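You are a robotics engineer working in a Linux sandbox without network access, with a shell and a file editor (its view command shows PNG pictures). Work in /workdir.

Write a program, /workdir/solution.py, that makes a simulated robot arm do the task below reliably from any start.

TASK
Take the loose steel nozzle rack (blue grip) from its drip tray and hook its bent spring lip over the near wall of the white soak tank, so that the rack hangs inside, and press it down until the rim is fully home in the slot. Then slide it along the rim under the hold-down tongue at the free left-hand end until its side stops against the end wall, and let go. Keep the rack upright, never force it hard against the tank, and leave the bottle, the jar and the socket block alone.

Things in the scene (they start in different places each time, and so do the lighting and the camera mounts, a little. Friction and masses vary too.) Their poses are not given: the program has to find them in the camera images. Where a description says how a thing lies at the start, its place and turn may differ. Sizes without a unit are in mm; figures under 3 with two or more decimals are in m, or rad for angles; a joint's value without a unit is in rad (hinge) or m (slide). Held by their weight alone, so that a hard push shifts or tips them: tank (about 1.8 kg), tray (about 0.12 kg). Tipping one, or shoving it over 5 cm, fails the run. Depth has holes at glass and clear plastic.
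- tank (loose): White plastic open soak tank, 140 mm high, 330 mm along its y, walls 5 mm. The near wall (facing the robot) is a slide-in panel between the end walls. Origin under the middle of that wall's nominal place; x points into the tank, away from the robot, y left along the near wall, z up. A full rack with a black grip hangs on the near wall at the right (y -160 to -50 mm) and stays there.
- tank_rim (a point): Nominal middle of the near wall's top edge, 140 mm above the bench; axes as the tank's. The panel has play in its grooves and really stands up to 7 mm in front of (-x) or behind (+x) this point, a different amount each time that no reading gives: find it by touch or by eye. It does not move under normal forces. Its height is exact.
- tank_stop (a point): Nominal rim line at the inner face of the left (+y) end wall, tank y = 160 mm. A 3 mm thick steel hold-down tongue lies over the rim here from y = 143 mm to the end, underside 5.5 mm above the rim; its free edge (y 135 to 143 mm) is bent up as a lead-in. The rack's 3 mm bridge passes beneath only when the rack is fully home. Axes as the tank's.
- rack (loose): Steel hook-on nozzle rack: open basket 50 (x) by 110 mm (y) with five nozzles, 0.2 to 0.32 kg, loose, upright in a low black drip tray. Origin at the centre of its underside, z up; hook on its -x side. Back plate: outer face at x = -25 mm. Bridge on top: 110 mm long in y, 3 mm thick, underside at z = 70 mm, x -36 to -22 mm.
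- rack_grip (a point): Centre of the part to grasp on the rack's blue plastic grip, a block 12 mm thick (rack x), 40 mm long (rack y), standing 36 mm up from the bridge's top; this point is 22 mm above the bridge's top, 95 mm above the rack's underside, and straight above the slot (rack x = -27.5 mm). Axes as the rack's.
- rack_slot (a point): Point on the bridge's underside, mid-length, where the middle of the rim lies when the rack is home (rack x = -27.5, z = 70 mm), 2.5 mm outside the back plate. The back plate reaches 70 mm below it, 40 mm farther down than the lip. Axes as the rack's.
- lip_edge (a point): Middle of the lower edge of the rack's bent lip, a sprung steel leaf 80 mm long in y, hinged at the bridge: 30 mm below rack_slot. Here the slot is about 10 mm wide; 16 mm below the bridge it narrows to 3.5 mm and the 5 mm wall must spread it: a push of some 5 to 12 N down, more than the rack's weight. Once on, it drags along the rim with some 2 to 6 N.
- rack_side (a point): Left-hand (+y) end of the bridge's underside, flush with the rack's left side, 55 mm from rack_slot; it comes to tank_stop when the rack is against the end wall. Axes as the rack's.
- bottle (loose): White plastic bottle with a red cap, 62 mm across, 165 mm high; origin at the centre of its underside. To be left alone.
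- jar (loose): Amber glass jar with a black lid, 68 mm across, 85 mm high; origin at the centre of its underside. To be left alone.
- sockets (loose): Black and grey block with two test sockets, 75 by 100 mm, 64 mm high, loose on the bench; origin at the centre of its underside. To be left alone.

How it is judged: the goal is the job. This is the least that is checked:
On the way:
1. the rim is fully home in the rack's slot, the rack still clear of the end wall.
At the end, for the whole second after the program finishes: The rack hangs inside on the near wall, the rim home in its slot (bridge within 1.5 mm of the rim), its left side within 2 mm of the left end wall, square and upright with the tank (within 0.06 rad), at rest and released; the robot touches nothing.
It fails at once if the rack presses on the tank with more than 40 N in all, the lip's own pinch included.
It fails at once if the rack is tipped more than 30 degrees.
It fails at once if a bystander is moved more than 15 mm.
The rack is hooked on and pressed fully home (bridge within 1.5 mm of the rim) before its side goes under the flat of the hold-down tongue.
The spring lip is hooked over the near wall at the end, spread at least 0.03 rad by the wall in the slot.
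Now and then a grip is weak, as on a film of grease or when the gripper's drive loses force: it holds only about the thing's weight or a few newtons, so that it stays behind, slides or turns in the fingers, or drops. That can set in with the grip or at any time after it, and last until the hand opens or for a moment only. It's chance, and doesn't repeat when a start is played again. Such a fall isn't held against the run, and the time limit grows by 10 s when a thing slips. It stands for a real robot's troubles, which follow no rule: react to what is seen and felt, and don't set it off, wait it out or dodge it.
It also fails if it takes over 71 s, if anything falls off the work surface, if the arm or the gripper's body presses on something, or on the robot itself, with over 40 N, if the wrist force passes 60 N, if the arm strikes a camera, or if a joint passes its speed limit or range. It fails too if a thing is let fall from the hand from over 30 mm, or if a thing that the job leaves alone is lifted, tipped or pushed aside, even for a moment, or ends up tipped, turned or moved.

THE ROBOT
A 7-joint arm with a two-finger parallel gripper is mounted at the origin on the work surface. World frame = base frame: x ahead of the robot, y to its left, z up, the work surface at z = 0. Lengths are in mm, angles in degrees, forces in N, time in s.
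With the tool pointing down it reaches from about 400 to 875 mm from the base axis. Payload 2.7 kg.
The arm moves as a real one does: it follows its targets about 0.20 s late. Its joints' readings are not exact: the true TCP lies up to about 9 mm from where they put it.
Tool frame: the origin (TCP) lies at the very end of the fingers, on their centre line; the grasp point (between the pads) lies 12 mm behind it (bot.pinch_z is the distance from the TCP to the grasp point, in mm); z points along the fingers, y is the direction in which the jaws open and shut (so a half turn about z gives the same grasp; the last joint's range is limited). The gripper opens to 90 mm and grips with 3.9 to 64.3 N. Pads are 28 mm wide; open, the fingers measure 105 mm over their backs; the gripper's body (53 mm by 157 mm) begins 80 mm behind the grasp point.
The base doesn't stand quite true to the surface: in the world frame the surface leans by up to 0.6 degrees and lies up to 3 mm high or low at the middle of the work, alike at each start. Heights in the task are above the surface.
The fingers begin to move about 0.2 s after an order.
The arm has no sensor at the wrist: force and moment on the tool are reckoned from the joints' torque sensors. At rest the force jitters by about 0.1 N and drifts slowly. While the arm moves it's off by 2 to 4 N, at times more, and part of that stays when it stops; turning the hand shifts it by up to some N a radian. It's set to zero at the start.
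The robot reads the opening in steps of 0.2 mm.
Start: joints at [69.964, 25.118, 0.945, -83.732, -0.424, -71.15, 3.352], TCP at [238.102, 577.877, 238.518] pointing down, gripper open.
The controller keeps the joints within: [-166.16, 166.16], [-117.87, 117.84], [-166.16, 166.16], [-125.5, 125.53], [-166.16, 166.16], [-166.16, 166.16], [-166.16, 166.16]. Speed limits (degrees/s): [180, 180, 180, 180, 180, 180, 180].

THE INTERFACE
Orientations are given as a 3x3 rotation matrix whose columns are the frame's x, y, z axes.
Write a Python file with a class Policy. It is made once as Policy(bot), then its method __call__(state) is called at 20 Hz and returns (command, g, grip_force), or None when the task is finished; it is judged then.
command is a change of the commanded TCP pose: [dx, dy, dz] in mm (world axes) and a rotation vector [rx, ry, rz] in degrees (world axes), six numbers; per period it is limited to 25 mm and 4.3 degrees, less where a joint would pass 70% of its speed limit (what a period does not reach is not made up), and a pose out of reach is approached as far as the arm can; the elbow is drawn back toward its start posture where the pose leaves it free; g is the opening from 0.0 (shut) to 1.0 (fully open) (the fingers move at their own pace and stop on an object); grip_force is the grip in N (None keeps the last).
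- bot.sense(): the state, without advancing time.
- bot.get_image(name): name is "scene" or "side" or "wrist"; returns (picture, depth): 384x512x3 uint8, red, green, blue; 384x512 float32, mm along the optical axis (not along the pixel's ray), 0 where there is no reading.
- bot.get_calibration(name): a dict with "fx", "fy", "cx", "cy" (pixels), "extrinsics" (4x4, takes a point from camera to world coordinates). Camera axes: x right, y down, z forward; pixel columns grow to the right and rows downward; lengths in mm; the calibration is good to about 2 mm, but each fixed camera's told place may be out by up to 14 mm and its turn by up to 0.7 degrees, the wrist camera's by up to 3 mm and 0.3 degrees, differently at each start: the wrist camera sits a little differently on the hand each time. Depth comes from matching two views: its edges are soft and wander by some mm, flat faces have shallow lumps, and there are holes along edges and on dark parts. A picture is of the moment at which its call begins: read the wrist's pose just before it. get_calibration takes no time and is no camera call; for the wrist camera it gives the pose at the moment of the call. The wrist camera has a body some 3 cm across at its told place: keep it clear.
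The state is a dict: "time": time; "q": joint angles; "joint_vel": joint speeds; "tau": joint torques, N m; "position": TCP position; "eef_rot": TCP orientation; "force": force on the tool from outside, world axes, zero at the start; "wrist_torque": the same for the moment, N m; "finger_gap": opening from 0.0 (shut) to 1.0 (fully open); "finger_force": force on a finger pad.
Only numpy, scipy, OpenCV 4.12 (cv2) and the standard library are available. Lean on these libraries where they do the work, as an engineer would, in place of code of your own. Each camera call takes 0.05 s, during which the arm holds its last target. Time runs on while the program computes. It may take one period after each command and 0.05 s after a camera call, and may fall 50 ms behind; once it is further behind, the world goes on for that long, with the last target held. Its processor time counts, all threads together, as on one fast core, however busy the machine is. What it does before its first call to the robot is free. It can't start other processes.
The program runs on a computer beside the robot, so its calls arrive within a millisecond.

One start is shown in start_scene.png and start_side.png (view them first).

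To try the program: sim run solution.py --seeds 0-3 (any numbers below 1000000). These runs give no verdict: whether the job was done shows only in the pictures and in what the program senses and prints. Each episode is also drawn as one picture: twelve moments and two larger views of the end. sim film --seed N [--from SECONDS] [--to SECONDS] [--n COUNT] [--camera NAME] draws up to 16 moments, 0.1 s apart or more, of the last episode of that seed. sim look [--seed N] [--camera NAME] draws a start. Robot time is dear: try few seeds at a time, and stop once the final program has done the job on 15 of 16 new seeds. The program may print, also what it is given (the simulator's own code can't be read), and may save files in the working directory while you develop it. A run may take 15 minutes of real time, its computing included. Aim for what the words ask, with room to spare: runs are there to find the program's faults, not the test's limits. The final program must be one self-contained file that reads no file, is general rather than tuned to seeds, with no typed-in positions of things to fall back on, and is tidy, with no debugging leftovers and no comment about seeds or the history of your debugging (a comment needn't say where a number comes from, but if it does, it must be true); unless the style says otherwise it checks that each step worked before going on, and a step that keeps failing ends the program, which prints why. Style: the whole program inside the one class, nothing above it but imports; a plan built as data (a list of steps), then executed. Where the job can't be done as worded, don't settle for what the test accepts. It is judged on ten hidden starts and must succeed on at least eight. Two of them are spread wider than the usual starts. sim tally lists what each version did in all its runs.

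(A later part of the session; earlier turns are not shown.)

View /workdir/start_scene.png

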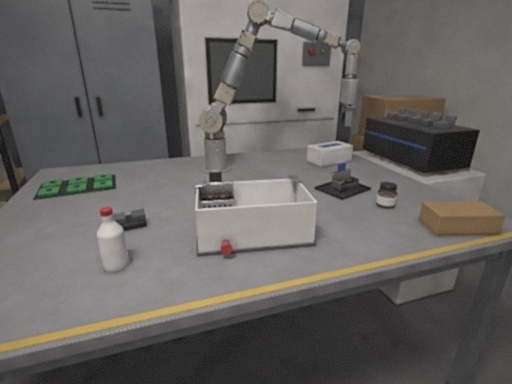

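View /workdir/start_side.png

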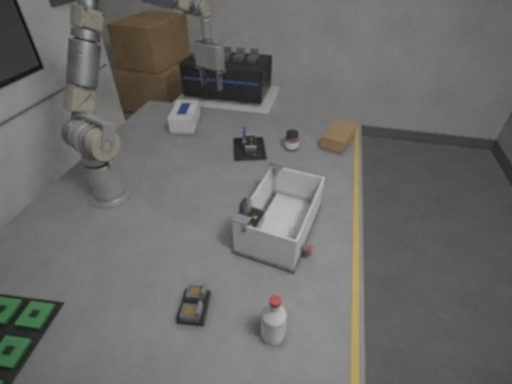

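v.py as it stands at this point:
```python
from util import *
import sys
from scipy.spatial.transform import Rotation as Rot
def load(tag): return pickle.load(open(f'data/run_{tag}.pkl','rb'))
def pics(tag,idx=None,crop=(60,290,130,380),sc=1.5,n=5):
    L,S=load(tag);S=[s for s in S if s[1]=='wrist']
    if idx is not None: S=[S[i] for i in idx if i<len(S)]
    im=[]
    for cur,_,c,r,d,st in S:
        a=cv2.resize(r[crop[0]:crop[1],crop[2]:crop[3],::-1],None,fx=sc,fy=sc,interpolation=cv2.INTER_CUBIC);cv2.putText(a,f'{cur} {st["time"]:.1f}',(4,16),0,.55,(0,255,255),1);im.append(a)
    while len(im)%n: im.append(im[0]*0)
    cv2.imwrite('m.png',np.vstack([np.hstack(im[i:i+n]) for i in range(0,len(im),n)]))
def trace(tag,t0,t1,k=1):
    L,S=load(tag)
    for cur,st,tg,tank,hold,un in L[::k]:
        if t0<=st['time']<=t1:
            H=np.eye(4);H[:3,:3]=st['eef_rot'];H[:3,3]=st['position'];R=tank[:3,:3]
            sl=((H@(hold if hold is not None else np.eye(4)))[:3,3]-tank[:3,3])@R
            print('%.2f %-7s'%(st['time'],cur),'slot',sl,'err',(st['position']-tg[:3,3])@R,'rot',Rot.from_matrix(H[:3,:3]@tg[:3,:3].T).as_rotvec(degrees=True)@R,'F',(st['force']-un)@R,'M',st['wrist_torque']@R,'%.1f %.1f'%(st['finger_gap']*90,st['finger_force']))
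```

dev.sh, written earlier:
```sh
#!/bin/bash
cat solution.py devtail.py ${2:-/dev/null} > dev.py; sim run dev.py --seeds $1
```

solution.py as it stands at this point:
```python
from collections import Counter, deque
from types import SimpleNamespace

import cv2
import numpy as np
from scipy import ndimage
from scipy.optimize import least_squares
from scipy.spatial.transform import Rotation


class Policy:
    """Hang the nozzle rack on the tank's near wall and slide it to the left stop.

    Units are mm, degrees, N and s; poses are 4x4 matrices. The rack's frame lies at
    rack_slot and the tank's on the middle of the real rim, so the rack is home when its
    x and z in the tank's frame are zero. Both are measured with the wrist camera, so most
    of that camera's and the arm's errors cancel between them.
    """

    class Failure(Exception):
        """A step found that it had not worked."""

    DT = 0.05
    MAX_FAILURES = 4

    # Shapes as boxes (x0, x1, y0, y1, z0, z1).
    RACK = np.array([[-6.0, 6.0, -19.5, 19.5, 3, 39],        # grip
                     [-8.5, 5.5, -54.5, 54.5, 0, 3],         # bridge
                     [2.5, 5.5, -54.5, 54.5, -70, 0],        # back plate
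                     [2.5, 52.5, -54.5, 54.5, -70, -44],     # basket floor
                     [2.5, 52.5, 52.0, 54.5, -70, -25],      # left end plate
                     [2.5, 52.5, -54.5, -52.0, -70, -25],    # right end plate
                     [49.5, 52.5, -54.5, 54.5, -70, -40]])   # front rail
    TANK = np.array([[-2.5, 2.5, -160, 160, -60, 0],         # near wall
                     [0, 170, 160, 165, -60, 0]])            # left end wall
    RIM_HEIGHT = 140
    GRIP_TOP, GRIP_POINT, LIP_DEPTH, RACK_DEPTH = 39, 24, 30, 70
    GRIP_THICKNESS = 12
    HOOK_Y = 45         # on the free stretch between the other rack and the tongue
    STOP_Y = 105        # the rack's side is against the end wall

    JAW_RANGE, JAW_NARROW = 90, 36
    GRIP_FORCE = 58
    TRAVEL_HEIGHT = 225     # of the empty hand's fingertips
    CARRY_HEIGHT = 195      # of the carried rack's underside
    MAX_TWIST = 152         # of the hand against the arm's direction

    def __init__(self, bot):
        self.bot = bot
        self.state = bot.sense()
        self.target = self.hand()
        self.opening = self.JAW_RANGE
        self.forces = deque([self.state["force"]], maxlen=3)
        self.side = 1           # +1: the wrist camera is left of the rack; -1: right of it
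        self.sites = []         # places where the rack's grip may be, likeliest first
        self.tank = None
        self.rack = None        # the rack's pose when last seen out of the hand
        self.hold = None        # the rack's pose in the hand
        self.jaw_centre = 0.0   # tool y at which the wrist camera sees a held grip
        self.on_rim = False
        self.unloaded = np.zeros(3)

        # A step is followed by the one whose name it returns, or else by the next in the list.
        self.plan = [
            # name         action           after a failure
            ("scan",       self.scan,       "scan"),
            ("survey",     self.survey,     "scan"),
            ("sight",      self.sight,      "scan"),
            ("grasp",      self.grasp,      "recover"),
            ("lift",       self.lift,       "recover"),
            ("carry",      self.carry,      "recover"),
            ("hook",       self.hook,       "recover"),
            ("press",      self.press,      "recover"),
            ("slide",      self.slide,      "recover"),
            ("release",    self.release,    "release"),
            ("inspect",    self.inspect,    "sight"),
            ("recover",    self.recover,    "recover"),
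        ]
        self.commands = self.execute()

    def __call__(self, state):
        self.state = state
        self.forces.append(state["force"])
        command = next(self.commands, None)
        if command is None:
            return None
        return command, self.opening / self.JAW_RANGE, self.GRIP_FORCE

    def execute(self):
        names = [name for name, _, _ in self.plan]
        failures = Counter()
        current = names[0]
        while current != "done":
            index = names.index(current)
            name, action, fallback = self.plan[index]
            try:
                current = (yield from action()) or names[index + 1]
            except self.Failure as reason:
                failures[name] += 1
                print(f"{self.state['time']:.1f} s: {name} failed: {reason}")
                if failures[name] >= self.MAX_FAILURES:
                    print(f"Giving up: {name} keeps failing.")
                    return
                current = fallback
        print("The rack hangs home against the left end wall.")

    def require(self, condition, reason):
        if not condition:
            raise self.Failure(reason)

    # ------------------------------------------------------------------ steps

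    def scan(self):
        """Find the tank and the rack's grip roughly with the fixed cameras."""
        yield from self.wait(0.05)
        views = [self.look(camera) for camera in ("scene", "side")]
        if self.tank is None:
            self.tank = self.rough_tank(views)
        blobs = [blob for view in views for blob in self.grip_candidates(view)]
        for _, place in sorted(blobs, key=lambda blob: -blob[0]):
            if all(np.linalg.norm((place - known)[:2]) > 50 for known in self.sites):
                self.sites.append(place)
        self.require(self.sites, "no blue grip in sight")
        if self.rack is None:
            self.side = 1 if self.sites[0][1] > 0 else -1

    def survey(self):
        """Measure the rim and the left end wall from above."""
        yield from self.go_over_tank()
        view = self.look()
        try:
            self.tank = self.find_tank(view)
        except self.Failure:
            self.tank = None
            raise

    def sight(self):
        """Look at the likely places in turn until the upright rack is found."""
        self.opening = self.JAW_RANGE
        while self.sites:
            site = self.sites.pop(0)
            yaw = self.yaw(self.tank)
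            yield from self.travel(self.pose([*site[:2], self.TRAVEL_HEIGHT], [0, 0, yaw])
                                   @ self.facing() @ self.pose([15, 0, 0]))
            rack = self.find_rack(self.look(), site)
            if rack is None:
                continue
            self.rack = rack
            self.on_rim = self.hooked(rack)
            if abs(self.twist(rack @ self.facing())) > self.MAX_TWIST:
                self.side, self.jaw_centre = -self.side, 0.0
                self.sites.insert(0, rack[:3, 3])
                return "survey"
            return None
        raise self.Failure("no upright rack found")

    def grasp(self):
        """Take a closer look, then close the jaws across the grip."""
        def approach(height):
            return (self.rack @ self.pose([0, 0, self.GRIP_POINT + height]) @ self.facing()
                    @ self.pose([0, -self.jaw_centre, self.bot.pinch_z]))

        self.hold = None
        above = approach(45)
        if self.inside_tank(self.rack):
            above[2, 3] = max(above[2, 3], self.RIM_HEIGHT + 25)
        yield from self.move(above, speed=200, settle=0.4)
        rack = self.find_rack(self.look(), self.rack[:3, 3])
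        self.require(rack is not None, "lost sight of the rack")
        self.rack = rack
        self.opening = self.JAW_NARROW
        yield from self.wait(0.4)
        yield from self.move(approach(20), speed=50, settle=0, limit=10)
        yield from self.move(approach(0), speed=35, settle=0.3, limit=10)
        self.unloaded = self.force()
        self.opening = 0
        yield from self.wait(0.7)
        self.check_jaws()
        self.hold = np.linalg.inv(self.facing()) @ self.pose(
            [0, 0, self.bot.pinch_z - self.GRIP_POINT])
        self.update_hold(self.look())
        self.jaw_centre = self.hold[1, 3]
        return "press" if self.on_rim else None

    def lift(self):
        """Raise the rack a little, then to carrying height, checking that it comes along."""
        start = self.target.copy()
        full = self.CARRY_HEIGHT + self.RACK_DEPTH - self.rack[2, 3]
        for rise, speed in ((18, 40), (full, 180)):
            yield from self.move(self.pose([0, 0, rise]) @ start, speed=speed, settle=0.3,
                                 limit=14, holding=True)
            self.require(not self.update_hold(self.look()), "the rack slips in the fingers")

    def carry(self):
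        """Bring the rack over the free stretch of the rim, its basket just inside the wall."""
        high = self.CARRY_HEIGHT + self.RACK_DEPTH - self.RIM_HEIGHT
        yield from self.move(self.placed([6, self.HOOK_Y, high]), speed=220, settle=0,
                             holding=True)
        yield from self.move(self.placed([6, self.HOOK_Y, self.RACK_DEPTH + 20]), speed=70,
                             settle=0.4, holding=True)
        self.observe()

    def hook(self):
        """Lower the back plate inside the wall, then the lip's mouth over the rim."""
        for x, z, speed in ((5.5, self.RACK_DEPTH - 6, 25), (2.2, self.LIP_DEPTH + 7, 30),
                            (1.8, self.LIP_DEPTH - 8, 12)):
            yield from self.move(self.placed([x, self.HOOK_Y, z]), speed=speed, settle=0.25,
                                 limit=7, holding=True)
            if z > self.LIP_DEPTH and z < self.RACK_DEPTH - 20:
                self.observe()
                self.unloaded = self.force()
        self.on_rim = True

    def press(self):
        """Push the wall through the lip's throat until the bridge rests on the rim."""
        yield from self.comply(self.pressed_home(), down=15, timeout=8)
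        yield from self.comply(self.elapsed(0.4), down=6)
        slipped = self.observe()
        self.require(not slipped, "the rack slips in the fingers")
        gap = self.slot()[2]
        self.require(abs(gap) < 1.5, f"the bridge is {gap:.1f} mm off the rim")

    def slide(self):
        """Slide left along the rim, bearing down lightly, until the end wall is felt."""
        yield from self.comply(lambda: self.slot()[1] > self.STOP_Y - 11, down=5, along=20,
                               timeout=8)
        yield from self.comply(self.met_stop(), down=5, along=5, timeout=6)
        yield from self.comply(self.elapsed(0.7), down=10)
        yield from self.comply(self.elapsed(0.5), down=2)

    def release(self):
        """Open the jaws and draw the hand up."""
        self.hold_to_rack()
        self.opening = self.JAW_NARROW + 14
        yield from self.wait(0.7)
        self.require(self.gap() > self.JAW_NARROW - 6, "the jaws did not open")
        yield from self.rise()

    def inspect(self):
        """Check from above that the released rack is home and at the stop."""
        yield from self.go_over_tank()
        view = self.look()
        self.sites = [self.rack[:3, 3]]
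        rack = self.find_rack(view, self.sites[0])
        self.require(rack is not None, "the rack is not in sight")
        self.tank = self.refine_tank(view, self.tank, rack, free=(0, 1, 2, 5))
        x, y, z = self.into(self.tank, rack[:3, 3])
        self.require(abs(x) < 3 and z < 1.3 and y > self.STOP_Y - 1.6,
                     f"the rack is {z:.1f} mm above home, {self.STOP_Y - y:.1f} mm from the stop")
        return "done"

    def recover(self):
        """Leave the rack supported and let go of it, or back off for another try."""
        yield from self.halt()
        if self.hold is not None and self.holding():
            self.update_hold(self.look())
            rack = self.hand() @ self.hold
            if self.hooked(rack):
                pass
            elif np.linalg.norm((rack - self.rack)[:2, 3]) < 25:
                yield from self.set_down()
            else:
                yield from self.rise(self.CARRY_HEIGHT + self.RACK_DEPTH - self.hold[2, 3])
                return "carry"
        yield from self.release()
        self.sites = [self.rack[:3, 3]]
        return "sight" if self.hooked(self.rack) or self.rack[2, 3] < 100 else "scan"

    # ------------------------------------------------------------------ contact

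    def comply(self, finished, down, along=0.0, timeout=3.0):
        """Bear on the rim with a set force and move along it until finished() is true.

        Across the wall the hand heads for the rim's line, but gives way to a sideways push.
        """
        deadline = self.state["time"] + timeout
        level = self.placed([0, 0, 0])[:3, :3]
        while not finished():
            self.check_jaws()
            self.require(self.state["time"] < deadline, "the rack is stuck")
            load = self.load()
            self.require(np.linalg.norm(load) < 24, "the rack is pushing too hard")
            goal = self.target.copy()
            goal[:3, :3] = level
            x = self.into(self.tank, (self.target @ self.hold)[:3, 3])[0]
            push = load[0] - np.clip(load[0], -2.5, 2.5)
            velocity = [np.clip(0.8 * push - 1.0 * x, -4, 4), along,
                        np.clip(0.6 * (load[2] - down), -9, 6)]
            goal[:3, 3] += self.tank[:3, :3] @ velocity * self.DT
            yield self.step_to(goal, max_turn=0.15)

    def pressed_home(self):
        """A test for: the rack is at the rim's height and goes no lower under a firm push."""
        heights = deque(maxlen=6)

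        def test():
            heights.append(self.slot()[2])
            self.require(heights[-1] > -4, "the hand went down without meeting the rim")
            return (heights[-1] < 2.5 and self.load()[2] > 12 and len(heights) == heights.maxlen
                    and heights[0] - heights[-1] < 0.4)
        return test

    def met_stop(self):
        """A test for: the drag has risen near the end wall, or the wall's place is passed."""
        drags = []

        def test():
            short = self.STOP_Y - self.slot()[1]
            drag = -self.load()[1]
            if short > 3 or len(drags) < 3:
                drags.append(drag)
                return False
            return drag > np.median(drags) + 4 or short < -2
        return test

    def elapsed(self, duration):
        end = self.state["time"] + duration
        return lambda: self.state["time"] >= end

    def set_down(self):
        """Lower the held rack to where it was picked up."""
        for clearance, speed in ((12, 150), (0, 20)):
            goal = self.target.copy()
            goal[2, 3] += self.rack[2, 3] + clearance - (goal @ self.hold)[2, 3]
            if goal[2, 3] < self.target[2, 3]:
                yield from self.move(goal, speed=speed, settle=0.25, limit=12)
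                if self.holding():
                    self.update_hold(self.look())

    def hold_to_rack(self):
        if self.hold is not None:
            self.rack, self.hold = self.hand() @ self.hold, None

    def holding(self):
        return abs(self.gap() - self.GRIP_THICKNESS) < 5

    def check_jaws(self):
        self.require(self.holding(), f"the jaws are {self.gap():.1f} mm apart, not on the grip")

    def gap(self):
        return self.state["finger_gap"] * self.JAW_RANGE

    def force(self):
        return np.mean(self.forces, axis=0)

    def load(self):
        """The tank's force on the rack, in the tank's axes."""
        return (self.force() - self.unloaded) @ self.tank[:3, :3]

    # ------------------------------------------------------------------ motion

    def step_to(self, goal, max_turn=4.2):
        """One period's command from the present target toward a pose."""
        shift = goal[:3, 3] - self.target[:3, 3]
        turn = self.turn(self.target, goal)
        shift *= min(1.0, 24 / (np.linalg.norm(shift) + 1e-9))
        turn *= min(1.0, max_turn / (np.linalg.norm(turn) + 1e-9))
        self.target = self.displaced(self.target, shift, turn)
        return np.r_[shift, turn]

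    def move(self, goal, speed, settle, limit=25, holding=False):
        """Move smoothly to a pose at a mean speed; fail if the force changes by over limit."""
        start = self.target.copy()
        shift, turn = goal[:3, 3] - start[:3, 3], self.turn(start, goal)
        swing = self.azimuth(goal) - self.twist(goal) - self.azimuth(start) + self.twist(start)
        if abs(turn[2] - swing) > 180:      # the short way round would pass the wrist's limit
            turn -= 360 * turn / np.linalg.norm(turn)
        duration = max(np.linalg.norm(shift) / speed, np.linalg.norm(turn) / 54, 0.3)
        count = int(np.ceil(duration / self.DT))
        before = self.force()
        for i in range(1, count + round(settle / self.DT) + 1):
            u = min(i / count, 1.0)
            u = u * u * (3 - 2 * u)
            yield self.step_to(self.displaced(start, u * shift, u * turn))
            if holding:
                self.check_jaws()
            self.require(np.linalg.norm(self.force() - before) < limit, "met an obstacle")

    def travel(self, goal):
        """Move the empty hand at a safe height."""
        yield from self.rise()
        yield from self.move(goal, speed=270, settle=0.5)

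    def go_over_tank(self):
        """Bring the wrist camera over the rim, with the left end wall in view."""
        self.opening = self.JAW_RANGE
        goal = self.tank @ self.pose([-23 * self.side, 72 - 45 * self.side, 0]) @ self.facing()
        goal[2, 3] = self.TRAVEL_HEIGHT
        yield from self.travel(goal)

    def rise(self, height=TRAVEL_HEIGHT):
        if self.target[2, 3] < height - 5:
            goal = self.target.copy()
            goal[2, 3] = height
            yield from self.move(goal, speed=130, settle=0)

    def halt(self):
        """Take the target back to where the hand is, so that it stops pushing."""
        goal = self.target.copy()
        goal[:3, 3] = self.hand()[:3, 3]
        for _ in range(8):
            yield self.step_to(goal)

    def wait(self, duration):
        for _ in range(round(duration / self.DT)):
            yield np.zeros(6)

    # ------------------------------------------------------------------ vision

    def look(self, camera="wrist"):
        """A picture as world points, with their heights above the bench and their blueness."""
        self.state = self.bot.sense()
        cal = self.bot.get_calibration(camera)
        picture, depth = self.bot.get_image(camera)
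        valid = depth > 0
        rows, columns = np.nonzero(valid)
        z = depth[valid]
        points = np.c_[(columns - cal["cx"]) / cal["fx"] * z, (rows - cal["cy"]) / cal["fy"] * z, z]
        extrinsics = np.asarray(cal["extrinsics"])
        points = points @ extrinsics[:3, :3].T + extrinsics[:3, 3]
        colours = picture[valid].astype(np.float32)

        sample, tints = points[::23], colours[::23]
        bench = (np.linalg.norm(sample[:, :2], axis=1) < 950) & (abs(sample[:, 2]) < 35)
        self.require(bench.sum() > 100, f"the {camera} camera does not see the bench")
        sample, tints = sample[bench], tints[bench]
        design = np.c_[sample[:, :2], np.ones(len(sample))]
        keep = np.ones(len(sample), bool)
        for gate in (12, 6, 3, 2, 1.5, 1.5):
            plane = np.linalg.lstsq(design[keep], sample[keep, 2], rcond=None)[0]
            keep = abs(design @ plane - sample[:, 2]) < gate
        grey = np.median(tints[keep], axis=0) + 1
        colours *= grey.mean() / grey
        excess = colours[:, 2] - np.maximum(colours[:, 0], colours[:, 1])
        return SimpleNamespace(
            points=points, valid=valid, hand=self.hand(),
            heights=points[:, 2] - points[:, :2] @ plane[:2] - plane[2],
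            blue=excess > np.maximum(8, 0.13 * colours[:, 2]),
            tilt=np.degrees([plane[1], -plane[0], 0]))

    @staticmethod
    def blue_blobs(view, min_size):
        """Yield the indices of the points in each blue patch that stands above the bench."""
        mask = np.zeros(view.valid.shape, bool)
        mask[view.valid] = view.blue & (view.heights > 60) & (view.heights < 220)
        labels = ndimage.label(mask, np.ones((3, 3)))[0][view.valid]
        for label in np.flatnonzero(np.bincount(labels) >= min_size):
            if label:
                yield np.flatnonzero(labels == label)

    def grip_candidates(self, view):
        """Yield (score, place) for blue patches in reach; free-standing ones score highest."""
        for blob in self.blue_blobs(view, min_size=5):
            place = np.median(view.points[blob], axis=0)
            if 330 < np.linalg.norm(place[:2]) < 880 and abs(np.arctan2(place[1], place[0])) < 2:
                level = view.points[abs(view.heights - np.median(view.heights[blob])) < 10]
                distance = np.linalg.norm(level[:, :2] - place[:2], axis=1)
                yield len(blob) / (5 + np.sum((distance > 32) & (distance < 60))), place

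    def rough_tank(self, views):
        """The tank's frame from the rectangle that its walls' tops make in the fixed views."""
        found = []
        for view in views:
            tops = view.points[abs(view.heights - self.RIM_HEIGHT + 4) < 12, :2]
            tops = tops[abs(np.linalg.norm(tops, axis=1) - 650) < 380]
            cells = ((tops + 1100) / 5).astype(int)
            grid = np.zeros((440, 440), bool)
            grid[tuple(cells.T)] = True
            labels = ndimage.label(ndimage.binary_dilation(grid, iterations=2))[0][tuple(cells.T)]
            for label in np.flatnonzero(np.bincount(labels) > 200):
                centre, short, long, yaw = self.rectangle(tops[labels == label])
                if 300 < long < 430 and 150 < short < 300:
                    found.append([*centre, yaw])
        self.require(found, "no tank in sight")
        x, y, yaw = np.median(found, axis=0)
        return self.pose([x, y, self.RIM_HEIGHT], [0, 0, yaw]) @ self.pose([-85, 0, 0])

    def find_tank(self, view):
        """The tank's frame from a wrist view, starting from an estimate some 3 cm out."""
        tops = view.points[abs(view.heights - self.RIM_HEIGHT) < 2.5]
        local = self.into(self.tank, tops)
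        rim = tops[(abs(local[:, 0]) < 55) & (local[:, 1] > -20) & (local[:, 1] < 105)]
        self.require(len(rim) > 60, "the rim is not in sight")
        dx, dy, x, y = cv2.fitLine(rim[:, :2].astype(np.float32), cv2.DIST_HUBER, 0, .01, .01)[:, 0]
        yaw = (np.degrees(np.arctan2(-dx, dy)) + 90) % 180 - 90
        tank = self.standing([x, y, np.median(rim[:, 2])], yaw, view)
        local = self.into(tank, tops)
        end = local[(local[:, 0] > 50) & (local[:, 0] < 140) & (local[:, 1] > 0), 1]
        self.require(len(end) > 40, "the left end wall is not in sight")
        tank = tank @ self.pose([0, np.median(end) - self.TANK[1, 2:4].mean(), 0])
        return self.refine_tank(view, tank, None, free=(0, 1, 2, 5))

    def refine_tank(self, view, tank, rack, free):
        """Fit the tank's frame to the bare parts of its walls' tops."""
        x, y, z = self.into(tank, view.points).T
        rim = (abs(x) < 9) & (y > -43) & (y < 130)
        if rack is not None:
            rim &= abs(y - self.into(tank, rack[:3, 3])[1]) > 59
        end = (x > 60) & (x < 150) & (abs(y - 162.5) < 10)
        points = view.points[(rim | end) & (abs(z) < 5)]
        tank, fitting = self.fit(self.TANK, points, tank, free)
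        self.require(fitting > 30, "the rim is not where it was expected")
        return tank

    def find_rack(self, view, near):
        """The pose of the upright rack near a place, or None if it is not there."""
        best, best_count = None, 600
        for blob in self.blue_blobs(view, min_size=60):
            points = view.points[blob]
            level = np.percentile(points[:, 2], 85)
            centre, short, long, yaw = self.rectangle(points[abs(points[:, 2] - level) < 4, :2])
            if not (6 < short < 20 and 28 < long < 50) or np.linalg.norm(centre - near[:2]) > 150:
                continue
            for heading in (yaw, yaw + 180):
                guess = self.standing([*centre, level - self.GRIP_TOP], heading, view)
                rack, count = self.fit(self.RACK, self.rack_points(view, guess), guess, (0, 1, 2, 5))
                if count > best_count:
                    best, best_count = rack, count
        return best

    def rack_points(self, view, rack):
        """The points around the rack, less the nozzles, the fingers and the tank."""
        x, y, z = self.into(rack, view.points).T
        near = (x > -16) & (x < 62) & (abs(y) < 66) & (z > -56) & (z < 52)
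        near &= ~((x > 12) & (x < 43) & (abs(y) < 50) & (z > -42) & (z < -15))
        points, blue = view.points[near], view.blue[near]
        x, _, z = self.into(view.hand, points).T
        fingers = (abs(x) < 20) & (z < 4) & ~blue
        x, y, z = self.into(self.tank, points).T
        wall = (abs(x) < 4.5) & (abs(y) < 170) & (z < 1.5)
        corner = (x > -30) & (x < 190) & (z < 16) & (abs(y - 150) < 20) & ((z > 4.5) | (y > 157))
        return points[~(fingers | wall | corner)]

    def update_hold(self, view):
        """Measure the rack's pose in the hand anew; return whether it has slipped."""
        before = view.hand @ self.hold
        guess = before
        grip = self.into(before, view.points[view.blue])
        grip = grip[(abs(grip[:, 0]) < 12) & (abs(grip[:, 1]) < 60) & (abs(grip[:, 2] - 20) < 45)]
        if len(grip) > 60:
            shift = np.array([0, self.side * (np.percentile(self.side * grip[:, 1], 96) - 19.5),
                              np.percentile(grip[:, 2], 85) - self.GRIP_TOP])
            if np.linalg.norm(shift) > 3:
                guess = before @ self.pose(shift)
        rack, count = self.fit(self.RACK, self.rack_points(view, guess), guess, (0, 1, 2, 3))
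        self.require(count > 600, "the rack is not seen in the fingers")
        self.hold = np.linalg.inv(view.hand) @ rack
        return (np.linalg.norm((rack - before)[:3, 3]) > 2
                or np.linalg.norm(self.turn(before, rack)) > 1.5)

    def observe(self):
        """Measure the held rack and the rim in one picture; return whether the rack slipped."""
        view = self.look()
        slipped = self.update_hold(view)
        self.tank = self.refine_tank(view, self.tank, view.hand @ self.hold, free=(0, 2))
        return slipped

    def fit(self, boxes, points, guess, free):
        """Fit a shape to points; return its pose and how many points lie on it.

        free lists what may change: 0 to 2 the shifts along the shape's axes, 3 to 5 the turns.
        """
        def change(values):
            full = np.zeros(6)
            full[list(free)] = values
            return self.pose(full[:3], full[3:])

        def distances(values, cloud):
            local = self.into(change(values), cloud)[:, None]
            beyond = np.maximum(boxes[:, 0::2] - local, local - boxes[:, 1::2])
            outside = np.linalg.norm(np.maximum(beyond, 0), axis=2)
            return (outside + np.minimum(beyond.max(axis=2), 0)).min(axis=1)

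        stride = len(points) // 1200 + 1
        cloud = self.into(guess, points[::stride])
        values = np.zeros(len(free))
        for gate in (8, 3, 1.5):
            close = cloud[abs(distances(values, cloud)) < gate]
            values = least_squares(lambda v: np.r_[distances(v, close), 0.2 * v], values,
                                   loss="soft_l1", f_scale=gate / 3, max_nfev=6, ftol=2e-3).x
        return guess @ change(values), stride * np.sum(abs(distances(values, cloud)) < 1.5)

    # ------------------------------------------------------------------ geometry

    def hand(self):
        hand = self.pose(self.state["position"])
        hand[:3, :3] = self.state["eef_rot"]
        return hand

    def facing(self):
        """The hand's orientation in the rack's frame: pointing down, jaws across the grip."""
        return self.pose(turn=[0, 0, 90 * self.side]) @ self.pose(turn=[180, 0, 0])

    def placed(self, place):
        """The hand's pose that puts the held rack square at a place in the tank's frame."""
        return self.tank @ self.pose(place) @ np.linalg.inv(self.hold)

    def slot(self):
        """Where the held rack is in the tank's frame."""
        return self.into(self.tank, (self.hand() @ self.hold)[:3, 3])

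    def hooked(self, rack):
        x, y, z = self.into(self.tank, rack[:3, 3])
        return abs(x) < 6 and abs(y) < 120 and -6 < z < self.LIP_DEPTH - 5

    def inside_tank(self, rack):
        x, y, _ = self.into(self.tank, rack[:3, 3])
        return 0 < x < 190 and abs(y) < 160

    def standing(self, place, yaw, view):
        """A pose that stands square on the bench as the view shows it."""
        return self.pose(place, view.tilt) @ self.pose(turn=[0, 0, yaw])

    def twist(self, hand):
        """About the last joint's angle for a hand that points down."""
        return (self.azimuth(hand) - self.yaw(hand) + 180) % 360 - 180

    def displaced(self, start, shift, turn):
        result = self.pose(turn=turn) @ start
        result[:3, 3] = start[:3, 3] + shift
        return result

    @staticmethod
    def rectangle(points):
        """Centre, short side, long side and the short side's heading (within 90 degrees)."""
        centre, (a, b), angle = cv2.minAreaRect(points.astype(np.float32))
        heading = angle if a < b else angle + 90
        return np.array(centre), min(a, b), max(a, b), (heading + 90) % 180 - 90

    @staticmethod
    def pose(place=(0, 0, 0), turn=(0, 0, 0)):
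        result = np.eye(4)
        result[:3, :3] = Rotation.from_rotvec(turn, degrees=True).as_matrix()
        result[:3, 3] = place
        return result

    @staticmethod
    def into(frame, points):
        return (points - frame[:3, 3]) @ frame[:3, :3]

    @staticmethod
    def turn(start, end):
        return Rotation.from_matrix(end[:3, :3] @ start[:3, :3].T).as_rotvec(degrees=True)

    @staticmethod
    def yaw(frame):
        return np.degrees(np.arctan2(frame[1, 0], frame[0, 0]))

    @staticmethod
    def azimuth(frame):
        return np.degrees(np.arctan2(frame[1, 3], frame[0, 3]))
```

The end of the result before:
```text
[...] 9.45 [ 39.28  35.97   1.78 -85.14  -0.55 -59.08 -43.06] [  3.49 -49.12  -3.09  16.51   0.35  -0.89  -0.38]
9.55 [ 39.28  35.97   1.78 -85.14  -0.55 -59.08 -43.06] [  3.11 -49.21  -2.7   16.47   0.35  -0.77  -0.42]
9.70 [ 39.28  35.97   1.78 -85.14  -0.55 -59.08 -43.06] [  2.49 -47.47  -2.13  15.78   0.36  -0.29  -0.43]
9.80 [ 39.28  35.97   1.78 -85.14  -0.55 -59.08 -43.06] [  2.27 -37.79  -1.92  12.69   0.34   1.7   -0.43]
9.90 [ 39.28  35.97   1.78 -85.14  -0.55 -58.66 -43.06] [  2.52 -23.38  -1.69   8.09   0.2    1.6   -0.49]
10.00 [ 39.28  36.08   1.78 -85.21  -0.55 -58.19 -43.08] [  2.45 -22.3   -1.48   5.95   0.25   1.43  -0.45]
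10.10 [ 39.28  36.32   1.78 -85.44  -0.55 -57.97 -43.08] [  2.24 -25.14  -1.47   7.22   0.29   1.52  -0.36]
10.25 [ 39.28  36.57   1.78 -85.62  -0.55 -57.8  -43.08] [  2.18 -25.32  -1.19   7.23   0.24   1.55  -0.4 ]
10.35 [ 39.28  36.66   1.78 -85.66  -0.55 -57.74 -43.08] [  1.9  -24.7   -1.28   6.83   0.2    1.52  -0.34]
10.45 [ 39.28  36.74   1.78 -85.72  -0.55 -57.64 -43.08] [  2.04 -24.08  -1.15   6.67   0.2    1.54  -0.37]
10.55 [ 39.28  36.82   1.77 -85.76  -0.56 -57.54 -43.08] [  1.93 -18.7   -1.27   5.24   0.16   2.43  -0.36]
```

```bash
cd /workdir; python3 - <<'E'
import re
s=open('solution.py').read()
a=s.index('    def update_hold'); b=s.index('    def observe')
s=s[:a]+'''    def update_hold(self, view):
        """Measure the rack's pose in the hand anew; return whether it has slipped."""
        before = view.hand @ self.hold
        guesses = [before]
        grip = self.into(before, view.points[view.blue])
        grip = grip[(abs(grip[:, 0]) < 4) & (abs(grip[:, 1]) < 60) & (abs(grip[:, 2] - 20) < 45)]
        if len(grip) > 60:
            shift = np.array([0, self.side * (np.percentile(self.side * grip[:, 1], 96) - 19.5),
                              np.percentile(grip[:, 2], 70) - self.GRIP_TOP])
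            if np.linalg.norm(shift) > 3:
                guesses.append(before @ self.pose(shift))
        rack, count = max((self.fit(self.RACK, self.rack_points(view, guess), guess, (0, 1, 2, 3))
                           for guess in guesses), key=lambda result: result[1])
        self.require(count > 600, "the rack is not seen in the fingers")
        self.hold = np.linalg.inv(view.hand) @ rack
        return (np.linalg.norm((rack - before)[:3, 3]) > 2
                or np.linalg.norm(self.turn(before, rack)) > 1.5)

'''+s[b:]
s=s.replace('''        points, blue = view.points[near], view.blue[near]
''','''        points, blue = view.points[near], view.blue[near] & (abs(x[near]) < 6.5)
''')
s=s.replace('''loss="soft_l1", f_scale=gate / 3, max_nfev=6, ftol=2e-3).x''','''loss="soft_l1", f_scale=gate / 3, x_scale=gate / 2,
                                   max_nfev=8, ftol=2e-3).x''')
open('solution.py','w').write(s)
E
cat > rp.py <<'E'
from v import *
import time
from solution import Policy
class Bot:
    pinch_z=11.5
    def sense(s): return s.s[5]
    def get_calibration(s,n): return s.s[2]
    def get_image(s,n): return s.s[3],s.s[4]
def sh(T): return np.r_[T[:3,3],Rot.from_matrix(T[:3,:3]).as_rotvec(degrees=True)]
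def mk(tag):
    L,S=load(tag);b=Bot();b.s=S[0];p=Policy(b);p.tank=L[-1][3];return L,S,b,p
if __name__=='__main__':
  for tag in sys.argv[1:]:
    L,S,b,p=mk(tag)
    for s in S:
        if s[1]!='wrist' or s[5]['finger_gap']>0.2: continue
        b.s=s;t=time.process_time();v=p.look();t1=time.process_time();p.side=1 if v.hand[1,0]>0 else -1
        p.tank=[l for l in L if l[1]['time']<=s[5]['time']][-1][3]
        if s[0]=='grasp': p.hold=np.linalg.inv(p.facing())@p.pose([0,0,-12.5])
        r=p.update_hold(v);print(s[0],'%.1f'%s[5]['time'],r,sh(p.facing()@p.hold),'t %.3f %.3f'%(t1-t,time.process_time()-t1))
E
OMP_NUM_THREADS=1 python3 rp.py 495_26 576_-80
```

```text
grasp 8.3 False [  1.06  -0.19 -13.29  -0.35   0.     0.  ] t 0.039 0.086
lift 9.1 True [  1.43  -0.29 -15.28  -0.46  -0.     0.  ] t 0.030 0.083
recover 9.6 False [  1.39  -0.26 -16.91  -0.5   -0.     0.  ] t 0.029 0.085
recover 10.2 False [  1.18  -0.23 -16.9   -0.41  -0.     0.  ] t 0.026 0.069
recover 11.1 False [  1.23  -0.17 -16.88  -0.41   0.     0.  ] t 0.026 0.069
recover 12.1 False [  1.32  -0.16 -16.87  -0.34   0.    -0.  ] t 0.022 0.080
recover 13.1 False [  1.28  -0.19 -16.92  -0.44   0.    -0.  ] t 0.026 0.081
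grasp 9.7 False [ -0.77  -0.96 -11.67  -0.05   0.    -0.  ] t 0.046 0.089
recover 10.4 False [ -0.36  -1.   -11.68  -0.13   0.    -0.  ] t 0.036 0.083
recover 11.1 False [ -0.17  -0.87 -11.66  -0.09   0.    -0.  ] t 0.027 0.076
grasp 17.3 False [ -0.22  -0.7  -13.2    0.06   0.     0.  ] t 0.028 0.084
lift 18.1 True [ -0.51   0.05 -29.9    0.17   0.     0.  ] t 0.030 0.166
recover 18.6 False [ -0.31   0.39 -31.19   0.31   0.    -0.  ] t 0.028 0.110
recover 19.4 True [ -0.08  -0.35 -21.34   0.16   0.     0.  ] t 0.029 0.163
grasp 25.5 False [ -0.4   -0.39 -13.31   0.27  -0.     0.  ] t 0.028 0.081
lift 26.3 False [ -0.53  -0.42 -13.4    0.11  -0.     0.  ] t 0.027 0.086
recover 26.8 False [ -0.35  -0.27 -13.36   0.08  -0.     0.  ] t 0.025 0.072
recover 27.4 False [ -0.37  -0.34 -13.41   0.19  -0.    -0.  ] t 0.023 0.066
recover 28.2 False [ -0.57  -0.36 -13.27   0.21  -0.     0.  ] t 0.022 0.049
recover 28.8 False [ -0.54  -0.38 -13.3    0.11  -0.     0.  ] t 0.018 0.055
recover 29.9 False [ -0.32  -0.31 -13.24   0.22  -0.     0.  ] t 0.021 0.067
recover 30.9 False [ -0.51  -0.27 -13.29   0.28  -0.     0.  ] t 0.019 0.058
recover 31.5 False [ -0.27  -0.32 -13.36   0.19  -0.     0.  ] t 0.028 0.075
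```

```bash
cd /workdir; python3 - <<'E'
s=open('solution.py').read()
def cut(a,b,new):
    global s
    i=s.index(a); j=s.index(b,i); s=s[:i]+new+s[j:]
def rep(a,b):
    global s
    assert a in s,a
    s=s.replace(a,b)
rep('''        self.on_rim = False
        self.unloaded = np.zeros(3)
''','''        self.unloaded = np.zeros(3)     # the force reading with the rack clear of the tank
        self.drag = 7.0         # what sliding along the rim takes, until it is measured
''')
rep('''        self.side = 1 ''','''        self.grips = deque([0.0], maxlen=5)
        self.side = 1 ''')
rep('''        self.forces.append(state["force"])
''','''        self.forces.append(state["force"])
        self.grips.append(state["finger_force"])
''')
rep('''self.hook,       "recover"''','''self.hook,       "back off"''')
rep('''            ("recover",    self.recover,    "recover"),
''','''            ("back off",   self.back_off,   "recover"),
            ("recover",    self.recover,    "let go"),
            ("let go",     self.let_go,     "let go"),
''')
rep('''            self.on_rim = self.hooked(rack)
''','')
cut('    def grasp','    # ------------------------------------------------------------------ contact','''    def grasp(self):
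        """Take a closer look, then close the jaws across the grip."""
        def approach(height):
            return (self.rack @ self.pose([0, 0, self.GRIP_POINT + height]) @ self.facing()
                    @ self.pose([0, -self.jaw_centre, self.bot.pinch_z]))

        above = approach(45)
        if self.inside_tank(self.rack):
            above[2, 3] = max(above[2, 3], self.RIM_HEIGHT + 25)
        yield from self.move(above, speed=150, settle=0.35)
        rack = self.find_rack(self.look(), self.rack[:3, 3])
        self.require(rack is not None, "lost sight of the rack")
        self.rack = rack
        self.opening = self.JAW_NARROW
        yield from self.move(approach(36), speed=60, settle=0.1, limit=12)
        yield from self.move(approach(0), speed=36, settle=0.3, limit=12)
        self.unloaded = self.force()
        self.opening = 0
        yield from self.wait(0.7)
        self.check_grip()
        self.hold = np.linalg.inv(self.facing()) @ self.pose(
            [0, 0, self.bot.pinch_z - self.GRIP_POINT])
        self.update_hold(self.look())
        self.jaw_centre = self.hold[1, 3]
        return "press" if self.hooked(rack) else None

    def lift(self):
        """Raise the rack a little, see that it came along, and go on up to carrying height."""
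        yield from self.move(self.pose([0, 0, 15]) @ self.target, speed=40, settle=0.3,
                             check=self.check_grip)
        self.require(not self.update_hold(self.look()), "the rack slips in the fingers")
        yield from self.raise_rack()

    def carry(self):
        """Bring the rack over the free stretch of the rim, its basket just inside the wall."""
        x, z, _ = self.DESCENT[0]
        high = self.CARRY_HEIGHT + self.RACK_DEPTH - self.RIM_HEIGHT
        yield from self.move(self.placed([x, self.HOOK_Y, high]), speed=230, settle=0,
                             check=self.check_grip)
        yield from self.move(self.placed([x, self.HOOK_Y, z]), speed=60, settle=0.35,
                             check=self.check_grip)
        self.observe()
        slip = self.facing() @ self.hold
        self.require(slip[2, 3] > self.bot.pinch_z - self.GRIP_POINT - 12 and abs(slip[1, 3]) < 12
                     and slip[2, 2] > np.cos(np.radians(10)), "the rack has slipped too far")

    def hook(self):
        """Lower the back plate inside the wall, then the lip's mouth over the rim."""
        x, z, _ = self.DESCENT[0]
        goal = self.placed([x, self.HOOK_Y, z])
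        if np.linalg.norm((goal - self.target)[:3, 3]) > 2.5:
            yield from self.move(goal, speed=20, settle=0.2, limit=10, check=self.check_jaws)
        before = self.force()
        for x, z, speed in self.DESCENT[1:]:
            self.unloaded = self.force()
            goal = self.placed([x, self.HOOK_Y, z])
            while np.linalg.norm((goal - self.target)[:3, 3]) > 0.01:
                yield self.step_to(goal, speed * self.DT, max_turn=0.5)
                self.check_jaws()
                self.require(np.linalg.norm(self.force() - before) < 9, "the rack met the rim")

    def press(self):
        """Push the wall through the lip's throat until the bridge rests on the rim."""
        yield from self.comply(self.pressed_home(), down=16, timeout=9)
        yield from self.comply(self.elapsed(0.3), down=6)
        self.require(not self.observe(), "the rack slips in the fingers")
        gap = self.slot()[2]
        self.require(abs(gap) < 1.5, f"the bridge is {gap:.1f} mm off the rim")

    def slide(self):
        """Slide left along the rim, bearing down lightly, until the end wall is felt."""
        yield from self.comply(lambda: self.slot()[1] > self.STOP_Y - 11, down=5, along=18,
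                               timeout=8)
        yield from self.comply(self.met_stop(), down=5, along=4, timeout=7)
        yield from self.comply(self.elapsed(0.7), down=9)

    def release(self):
        """Open the jaws, remembering where the rack was left."""
        if self.hold is not None:
            self.rack, self.hold = self.hand() @ self.hold, None
        self.opening = self.JAW_NARROW + 10
        yield from self.wait(0.6)
        self.require(self.gap() > self.JAW_NARROW - 6, "the jaws did not open")

    def inspect(self):
        """Check from above that the released rack is home and at the stop."""
        yield from self.go_over_tank()
        view = self.look()
        self.sites = [self.rack[:3, 3]]
        rack = self.find_rack(view, self.sites[0])
        self.require(rack is not None, "the rack is not in sight")
        self.tank = self.refine_tank(view, self.tank, rack, free=(0, 1, 2, 5))
        x, y, z = self.into(self.tank, rack[:3, 3])
        self.require(abs(x) < 3 and z < 1.3 and y > self.STOP_Y - 1.6,
                     f"the rack is {z:.1f} mm above home, {self.STOP_Y - y:.1f} mm from the stop")
        return "done"

    def back_off(self):
        """Lift the rack clear of the rim for another try."""
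        self.check_grip()
        yield from self.halt()
        yield from self.raise_rack()
        return "carry"

    def recover(self):
        """Leave the held rack on the rim or on the nearest safe floor, to grip it afresh."""
        yield from self.halt()
        self.require(self.hold is not None or self.gap() > 5, "the hand is empty")
        if self.hold is not None:
            self.check_jaws()
            self.update_hold(self.look())
            if not self.hooked(self.hand() @ self.hold):
                yield from self.set_down()
        elif not self.holding():
            return "let go"
        yield from self.release()
        return "grasp"

    def let_go(self):
        """Open the hand and start a search for the rack from where it was lost."""
        yield from self.release()
        yield from self.rise()
        self.sites = [self.rack[:3, 3]]
        return "scan"

''')
rep('''            self.check_jaws()
            self.require(self.state["time"] < deadline''','''            self.check_grip()
            self.require(self.state["time"] < deadline''')
rep('''            velocity = [np.clip(0.8 * push - 1.0 * x, -4, 4), along,
                        np.clip(0.6 * (load[2] - down), -9, 6)]''','''            sink = 8 if self.slot()[2] > 5 else 3.5
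            velocity = [np.clip(0.8 * push - 1.0 * x, -4, 4), along,
                        np.clip(0.7 * (load[2] - down), -sink, 8)]''')
cut('        drags = []','    def elapsed','''        drags = []

        def test():
            short = self.STOP_Y - self.slot()[1]
            drag = -self.load()[1]
            if short > 3:
                drags.append(drag)
                if len(drags) > 12:
                    self.drag = np.median(drags[6:])
                return False
            return drag > self.drag + 4 or short < -2
        return test

''')
cut('    def set_down','    def holding','''    def set_down(self):
        """Stand the held rack where it was picked up or, if nearer, on the tank's floor."""
        rack = self.hand() @ self.hold
        floor = self.tank @ self.pose([60, self.HOOK_Y, self.RACK_DEPTH - self.RIM_HEIGHT + 8])
        place = min(self.rack, floor, key=lambda spot: np.linalg.norm((spot - rack)[:2, 3]))
        above = place @ np.linalg.inv(self.hold)
        above[2, 3] = self.target[2, 3]
        if np.linalg.norm((above - self.target)[:2, 3]) > 8:
            above[2, 3] += 8
            yield from self.move(above, speed=150, settle=0.2, check=self.check_jaws)
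            self.update_hold(self.look())
        while (height := (self.target @ self.hold - place)[2, 3]) > 12:
            drop = height - 30 if height > 50 else height - 8
            yield from self.move(self.pose([0, 0, -drop]) @ self.target, speed=120, settle=0.25,
                                 check=self.check_jaws)
            self.update_hold(self.look())
        before = self.force()
        while self.force()[2] - before[2] < 5 and (self.hand() @ self.hold - place)[2, 3] > -1:
            yield self.step_to(self.pose([0, 0, -8 * self.DT]) @ self.target)

    def raise_rack(self):
        rise = self.CARRY_HEIGHT + self.RACK_DEPTH - (self.target @ self.hold)[2, 3]
        yield from self.move(self.pose([0, 0, rise]) @ self.target, speed=170, settle=0,
                             check=self.check_grip)

''')
rep('''    def gap(self):''','''    def check_grip(self):
        self.check_jaws()
        self.require(max(self.grips) > 0.4 * self.GRIP_FORCE, "the grip has gone weak")

    def gap(self):''')
rep('def step_to(self, goal, max_turn=4.2)','def step_to(self, goal, max_shift=24.0, max_turn=4.2)')
rep('min(1.0, 24 /','min(1.0, max_shift /')
rep('limit=25, holding=False','limit=28, check=None')
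rep('''            if holding:
                self.check_jaws()
''','''            if check:
                check()
''')
rep('''    JAW_RANGE, JAW''','''    # The rack's way down on to the rim: x and z in the tank's frame, and the speed to there.
    # It is slow where the basket's underside and the lip's edge pass the rim.
    DESCENT = [(4.5, 88, None), (4.5, 75, 28), (4.5, 66, 10), (2.2, 40, 28), (2.0, 34, 10),
               (1.5, 22, 10)]

    JAW_RANGE, JAW''')
rep('''        self.opening = self.JAW_RANGE
        goal = self.tank @''','''        goal = self.tank @''')
rep('''        self.opening = self.JAW_RANGE
        while self.sites''','''        while self.sites''')
rep('''        yield from self.rise()
        yield from self.move(goal, speed=270''','''        yield from self.rise()
        self.opening = self.JAW_RANGE
        yield from self.move(goal, speed=270''')
open('solution.py','w').write(s)
E
./dev.sh 2-3
```

```text
seed 2: ran (61.27 s, 0.52 s of it while the program computed)
  peaks (forces smoothed over 0.04 s; joint_speed as a share of its limit): {'wrist_N': 20.76, 'joint_speed': 0.31}
  printed:
      [0.1] scan tank [495.72  26.48 140.     0.     0.   -11.75] side 1 sites [[530.0, 410.0, 97.0], [71.0, 624.0, 95.0]]
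      tag 495_26
      [2.8] survey tank [499.73  12.71 139.89   0.33   0.45 -11.74] side 1 sites [[530.0, 410.0, 97.0], [71.0, 624.0, 95.0]]
      [4.8] sight rack [525.8  410.05  74.81   0.25   0.51  -5.99]
      [8.3] grasp hold [  1.41  -0.52 -13.27  -0.27  -0.    -0.  ] slot [-53.01 393.97 -67.64] load [ 0.28  0.61 -0.43] gap 11.9 ff 58
      [10.2] lift hold [  1.37  -0.51 -13.3   -0.28  -0.    -0.  ] slot [-54.63 395.46 106.48] load [ 2.08 -0.97 -4.11] gap 11.9 ff 58
      [12.7] carry hold [  1.35  -0.5  -13.27  -0.27  -0.    -0.  ] slot [ 5.4  45.45 89.4 ] load [ 2.52 -2.07 -3.1 ] gap 11.9 ff 58
      [17.0] hook hold [  1.35  -0.5  -13.27  -0.27  -0.    -0.  ] slot [ 1.73 45.38 24.3 ] load [ 0.5  -1.18 -0.32] gap 11.9 ff 58
      [21.1] press hold [  1.24  -0.61 -13.24  -0.51  -0.    -0.  ] slot [ 0.12 45.22  0.65] load [-6.95  0.52 17.63] gap 11.9 ff 58
      [27.0] slide hold [  1.24  -0.61 -13.24  -0.51  -0.    -0.  ] slot [  1.92 108.14   0.65] load [ -2.14 -10.02   9.29] gap 11.9 ff 58
      [27.6] release
      [29.0] inspect rel [ 1.58 98.25  0.63  0.03  0.01  0.3 ] tank [499.11  23.26 140.17   0.33   0.46 -13.25]
    29.0 s: inspect failed: the rack is 0.6 mm above home, 6.8 mm from the stop
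      [30.0] sight rack [521.77 118.82 140.94   0.33   0.49 -12.77]
      [33.2] grasp hold [  1.43  -0.67 -13.42  -0.3    0.    -0.  ] slot [ 0.5  97.99  0.33] load [ 0.53 -0.11  0.18] gap 11.9 ff 58
      [33.9] press hold [  1.37  -0.69 -13.36  -0.37   0.     0.  ] slot [ 0.45 98.07  0.85] load [-3.03 -3.53 16.07] gap 11.9 ff 58
      [37.1] slide hold [  1.37  -0.69 -13.36  -0.37   0.     0.  ] slot [  0.75 109.51   1.19] load [-4.   -2.22  0.31] gap 11.9 ff 58
      [37.7] release
      [39.2] inspect rel [  1.96 100.98   0.62   0.     0.01  -0.22] tank [500.14  32.12 140.23   0.33   0.46 -13.58]
    39.2 s: inspect failed: the rack is 0.6 mm above home, 4.0 mm from the stop
      [40.2] sight rack [524.54 130.16 140.94   0.32   0.5  -13.44]
      [43.5] grasp hold [  1.4   -0.62 -13.41  -0.38   0.    -0.  ] slot [  1.02 100.89   0.27] load [ 0.09 -0.82  0.06] gap 11.9 ff 58
      [44.2] press hold [  1.54  -0.93 -13.37  -0.35   0.    -0.  ] slot [  1.03 100.77   0.88] load [-1.52 -6.57 19.23] gap 11.9 ff 58
      [47.0] slide hold [  1.54  -0.93 -13.37  -0.35   0.    -0.  ] slot [  1.19 109.67   4.58] load [ -0.56  -1.7  -14.22] gap 11.9 ff 58
      [47.6] release
      [49.0] inspect rel [  1.28 101.52   3.09   0.01   0.02   0.24] tank [501.8   40.95 140.13   0.32   0.46 -14.46]
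    49.0 s: inspect failed: the rack is 3.1 mm above home, 3.5 mm from the stop
      [49.9] sight rack [526.83 139.18 143.28   0.31   0.5  -14.1 ]
      [53.2] grasp hold [  1.5   -0.73 -13.41  -0.14   0.    -0.  ] slot [ -0.06 101.25   2.72] load [ 0.03 -0.45  0.16] gap 11.9 ff 58
      [54.9] press hold [  1.31  -0.75 -13.4   -0.28   0.    -0.  ] slot [ -0.15 101.62   0.82] load [-4.82 -1.48 17.64] gap 11.9 ff 58
      [57.7] slide hold [  1.31  -0.75 -13.4   -0.28   0.    -0.  ] slot [  0.51 110.57   3.22] load [ -3.    -2.07 -11.11] gap 11.9 ff 58
      [58.3] release
      [59.8] inspect rel [ -0.85 103.4    2.39   0.01   0.02   0.32] tank [505.06  47.51 140.13   0.32   0.46 -15.02]
    59.8 s: inspect failed: the rack is 2.4 mm above home, 1.6 mm from the stop
    Giving up: inspect keeps failing.
seed 3: ran (32.68 s, 0.23 s of it while the program computed)
  peaks (forces smoothed over 0.04 s; joint_speed as a share of its limit): {'wrist_N': 15.21, 'joint_speed': 0.24}
  printed:
      [0.1] scan tank [576.48 -80.47 140.     0.     0.     1.44] side -1 sites [[401.0, -445.0, 91.0], [72.0, 617.0, 80.0]]
      tag 576_-80
      [3.5] survey tank [575.97 -83.2  139.46   0.44   0.45   2.38] side -1 sites [[401.0, -445.0, 91.0], [72.0, 617.0, 80.0]]
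      [6.1] sight rack [ 395.55 -441.79   73.56    0.53    0.29   -6.54]
      [9.8] grasp hold [ -0.54  -0.99 -11.69  -0.07  -0.     0.  ] slot [-195.96 -352.17  -64.79] load [-2.08  2.91 10.08] gap 11.9 ff 58
      [11.6] lift hold [ -0.48  -0.91 -11.6   -0.07   0.    -0.  ] slot [-196.61 -351.34  110.22] load [-0.76 -0.8  -2.46] gap 11.7 ff 58
      [14.6] carry hold [ -0.56  -0.7  -17.51  -0.04   0.     0.  ] slot [ 5.37 45.37 83.53] load [-0.07 -1.47 -2.36] gap 11.7 ff 58
      [19.3] hook hold [ -0.56  -0.7  -17.51  -0.04   0.     0.  ] slot [ 1.63 45.31 24.29] load [ 0.06 -1.53  0.27] gap 11.7 ff 58
      [23.4] press hold [ -0.    -0.87 -17.52   0.17   0.     0.  ] slot [ 0.67 45.1   0.62] load [-5.53  0.65 16.61] gap 11.9 ff 58
      [29.3] slide hold [ -0.    -0.87 -17.52   0.17   0.     0.  ] slot [  0.78 108.35   0.47] load [-2.9  -9.07  6.42] gap 11.9 ff 58
      [29.9] release
      [31.3] inspect rel [ -1.28 106.14   0.74   0.03   0.04   0.07] tank [574.81 -80.06 139.5    0.43   0.46   1.5 ]
    The rack hangs home against the left end wall.
seed 2 drawn, picture: /workdir/pics/film_14_2.png
seed 3 drawn, picture: /workdir/pics/film_14_3.png
2 run
```

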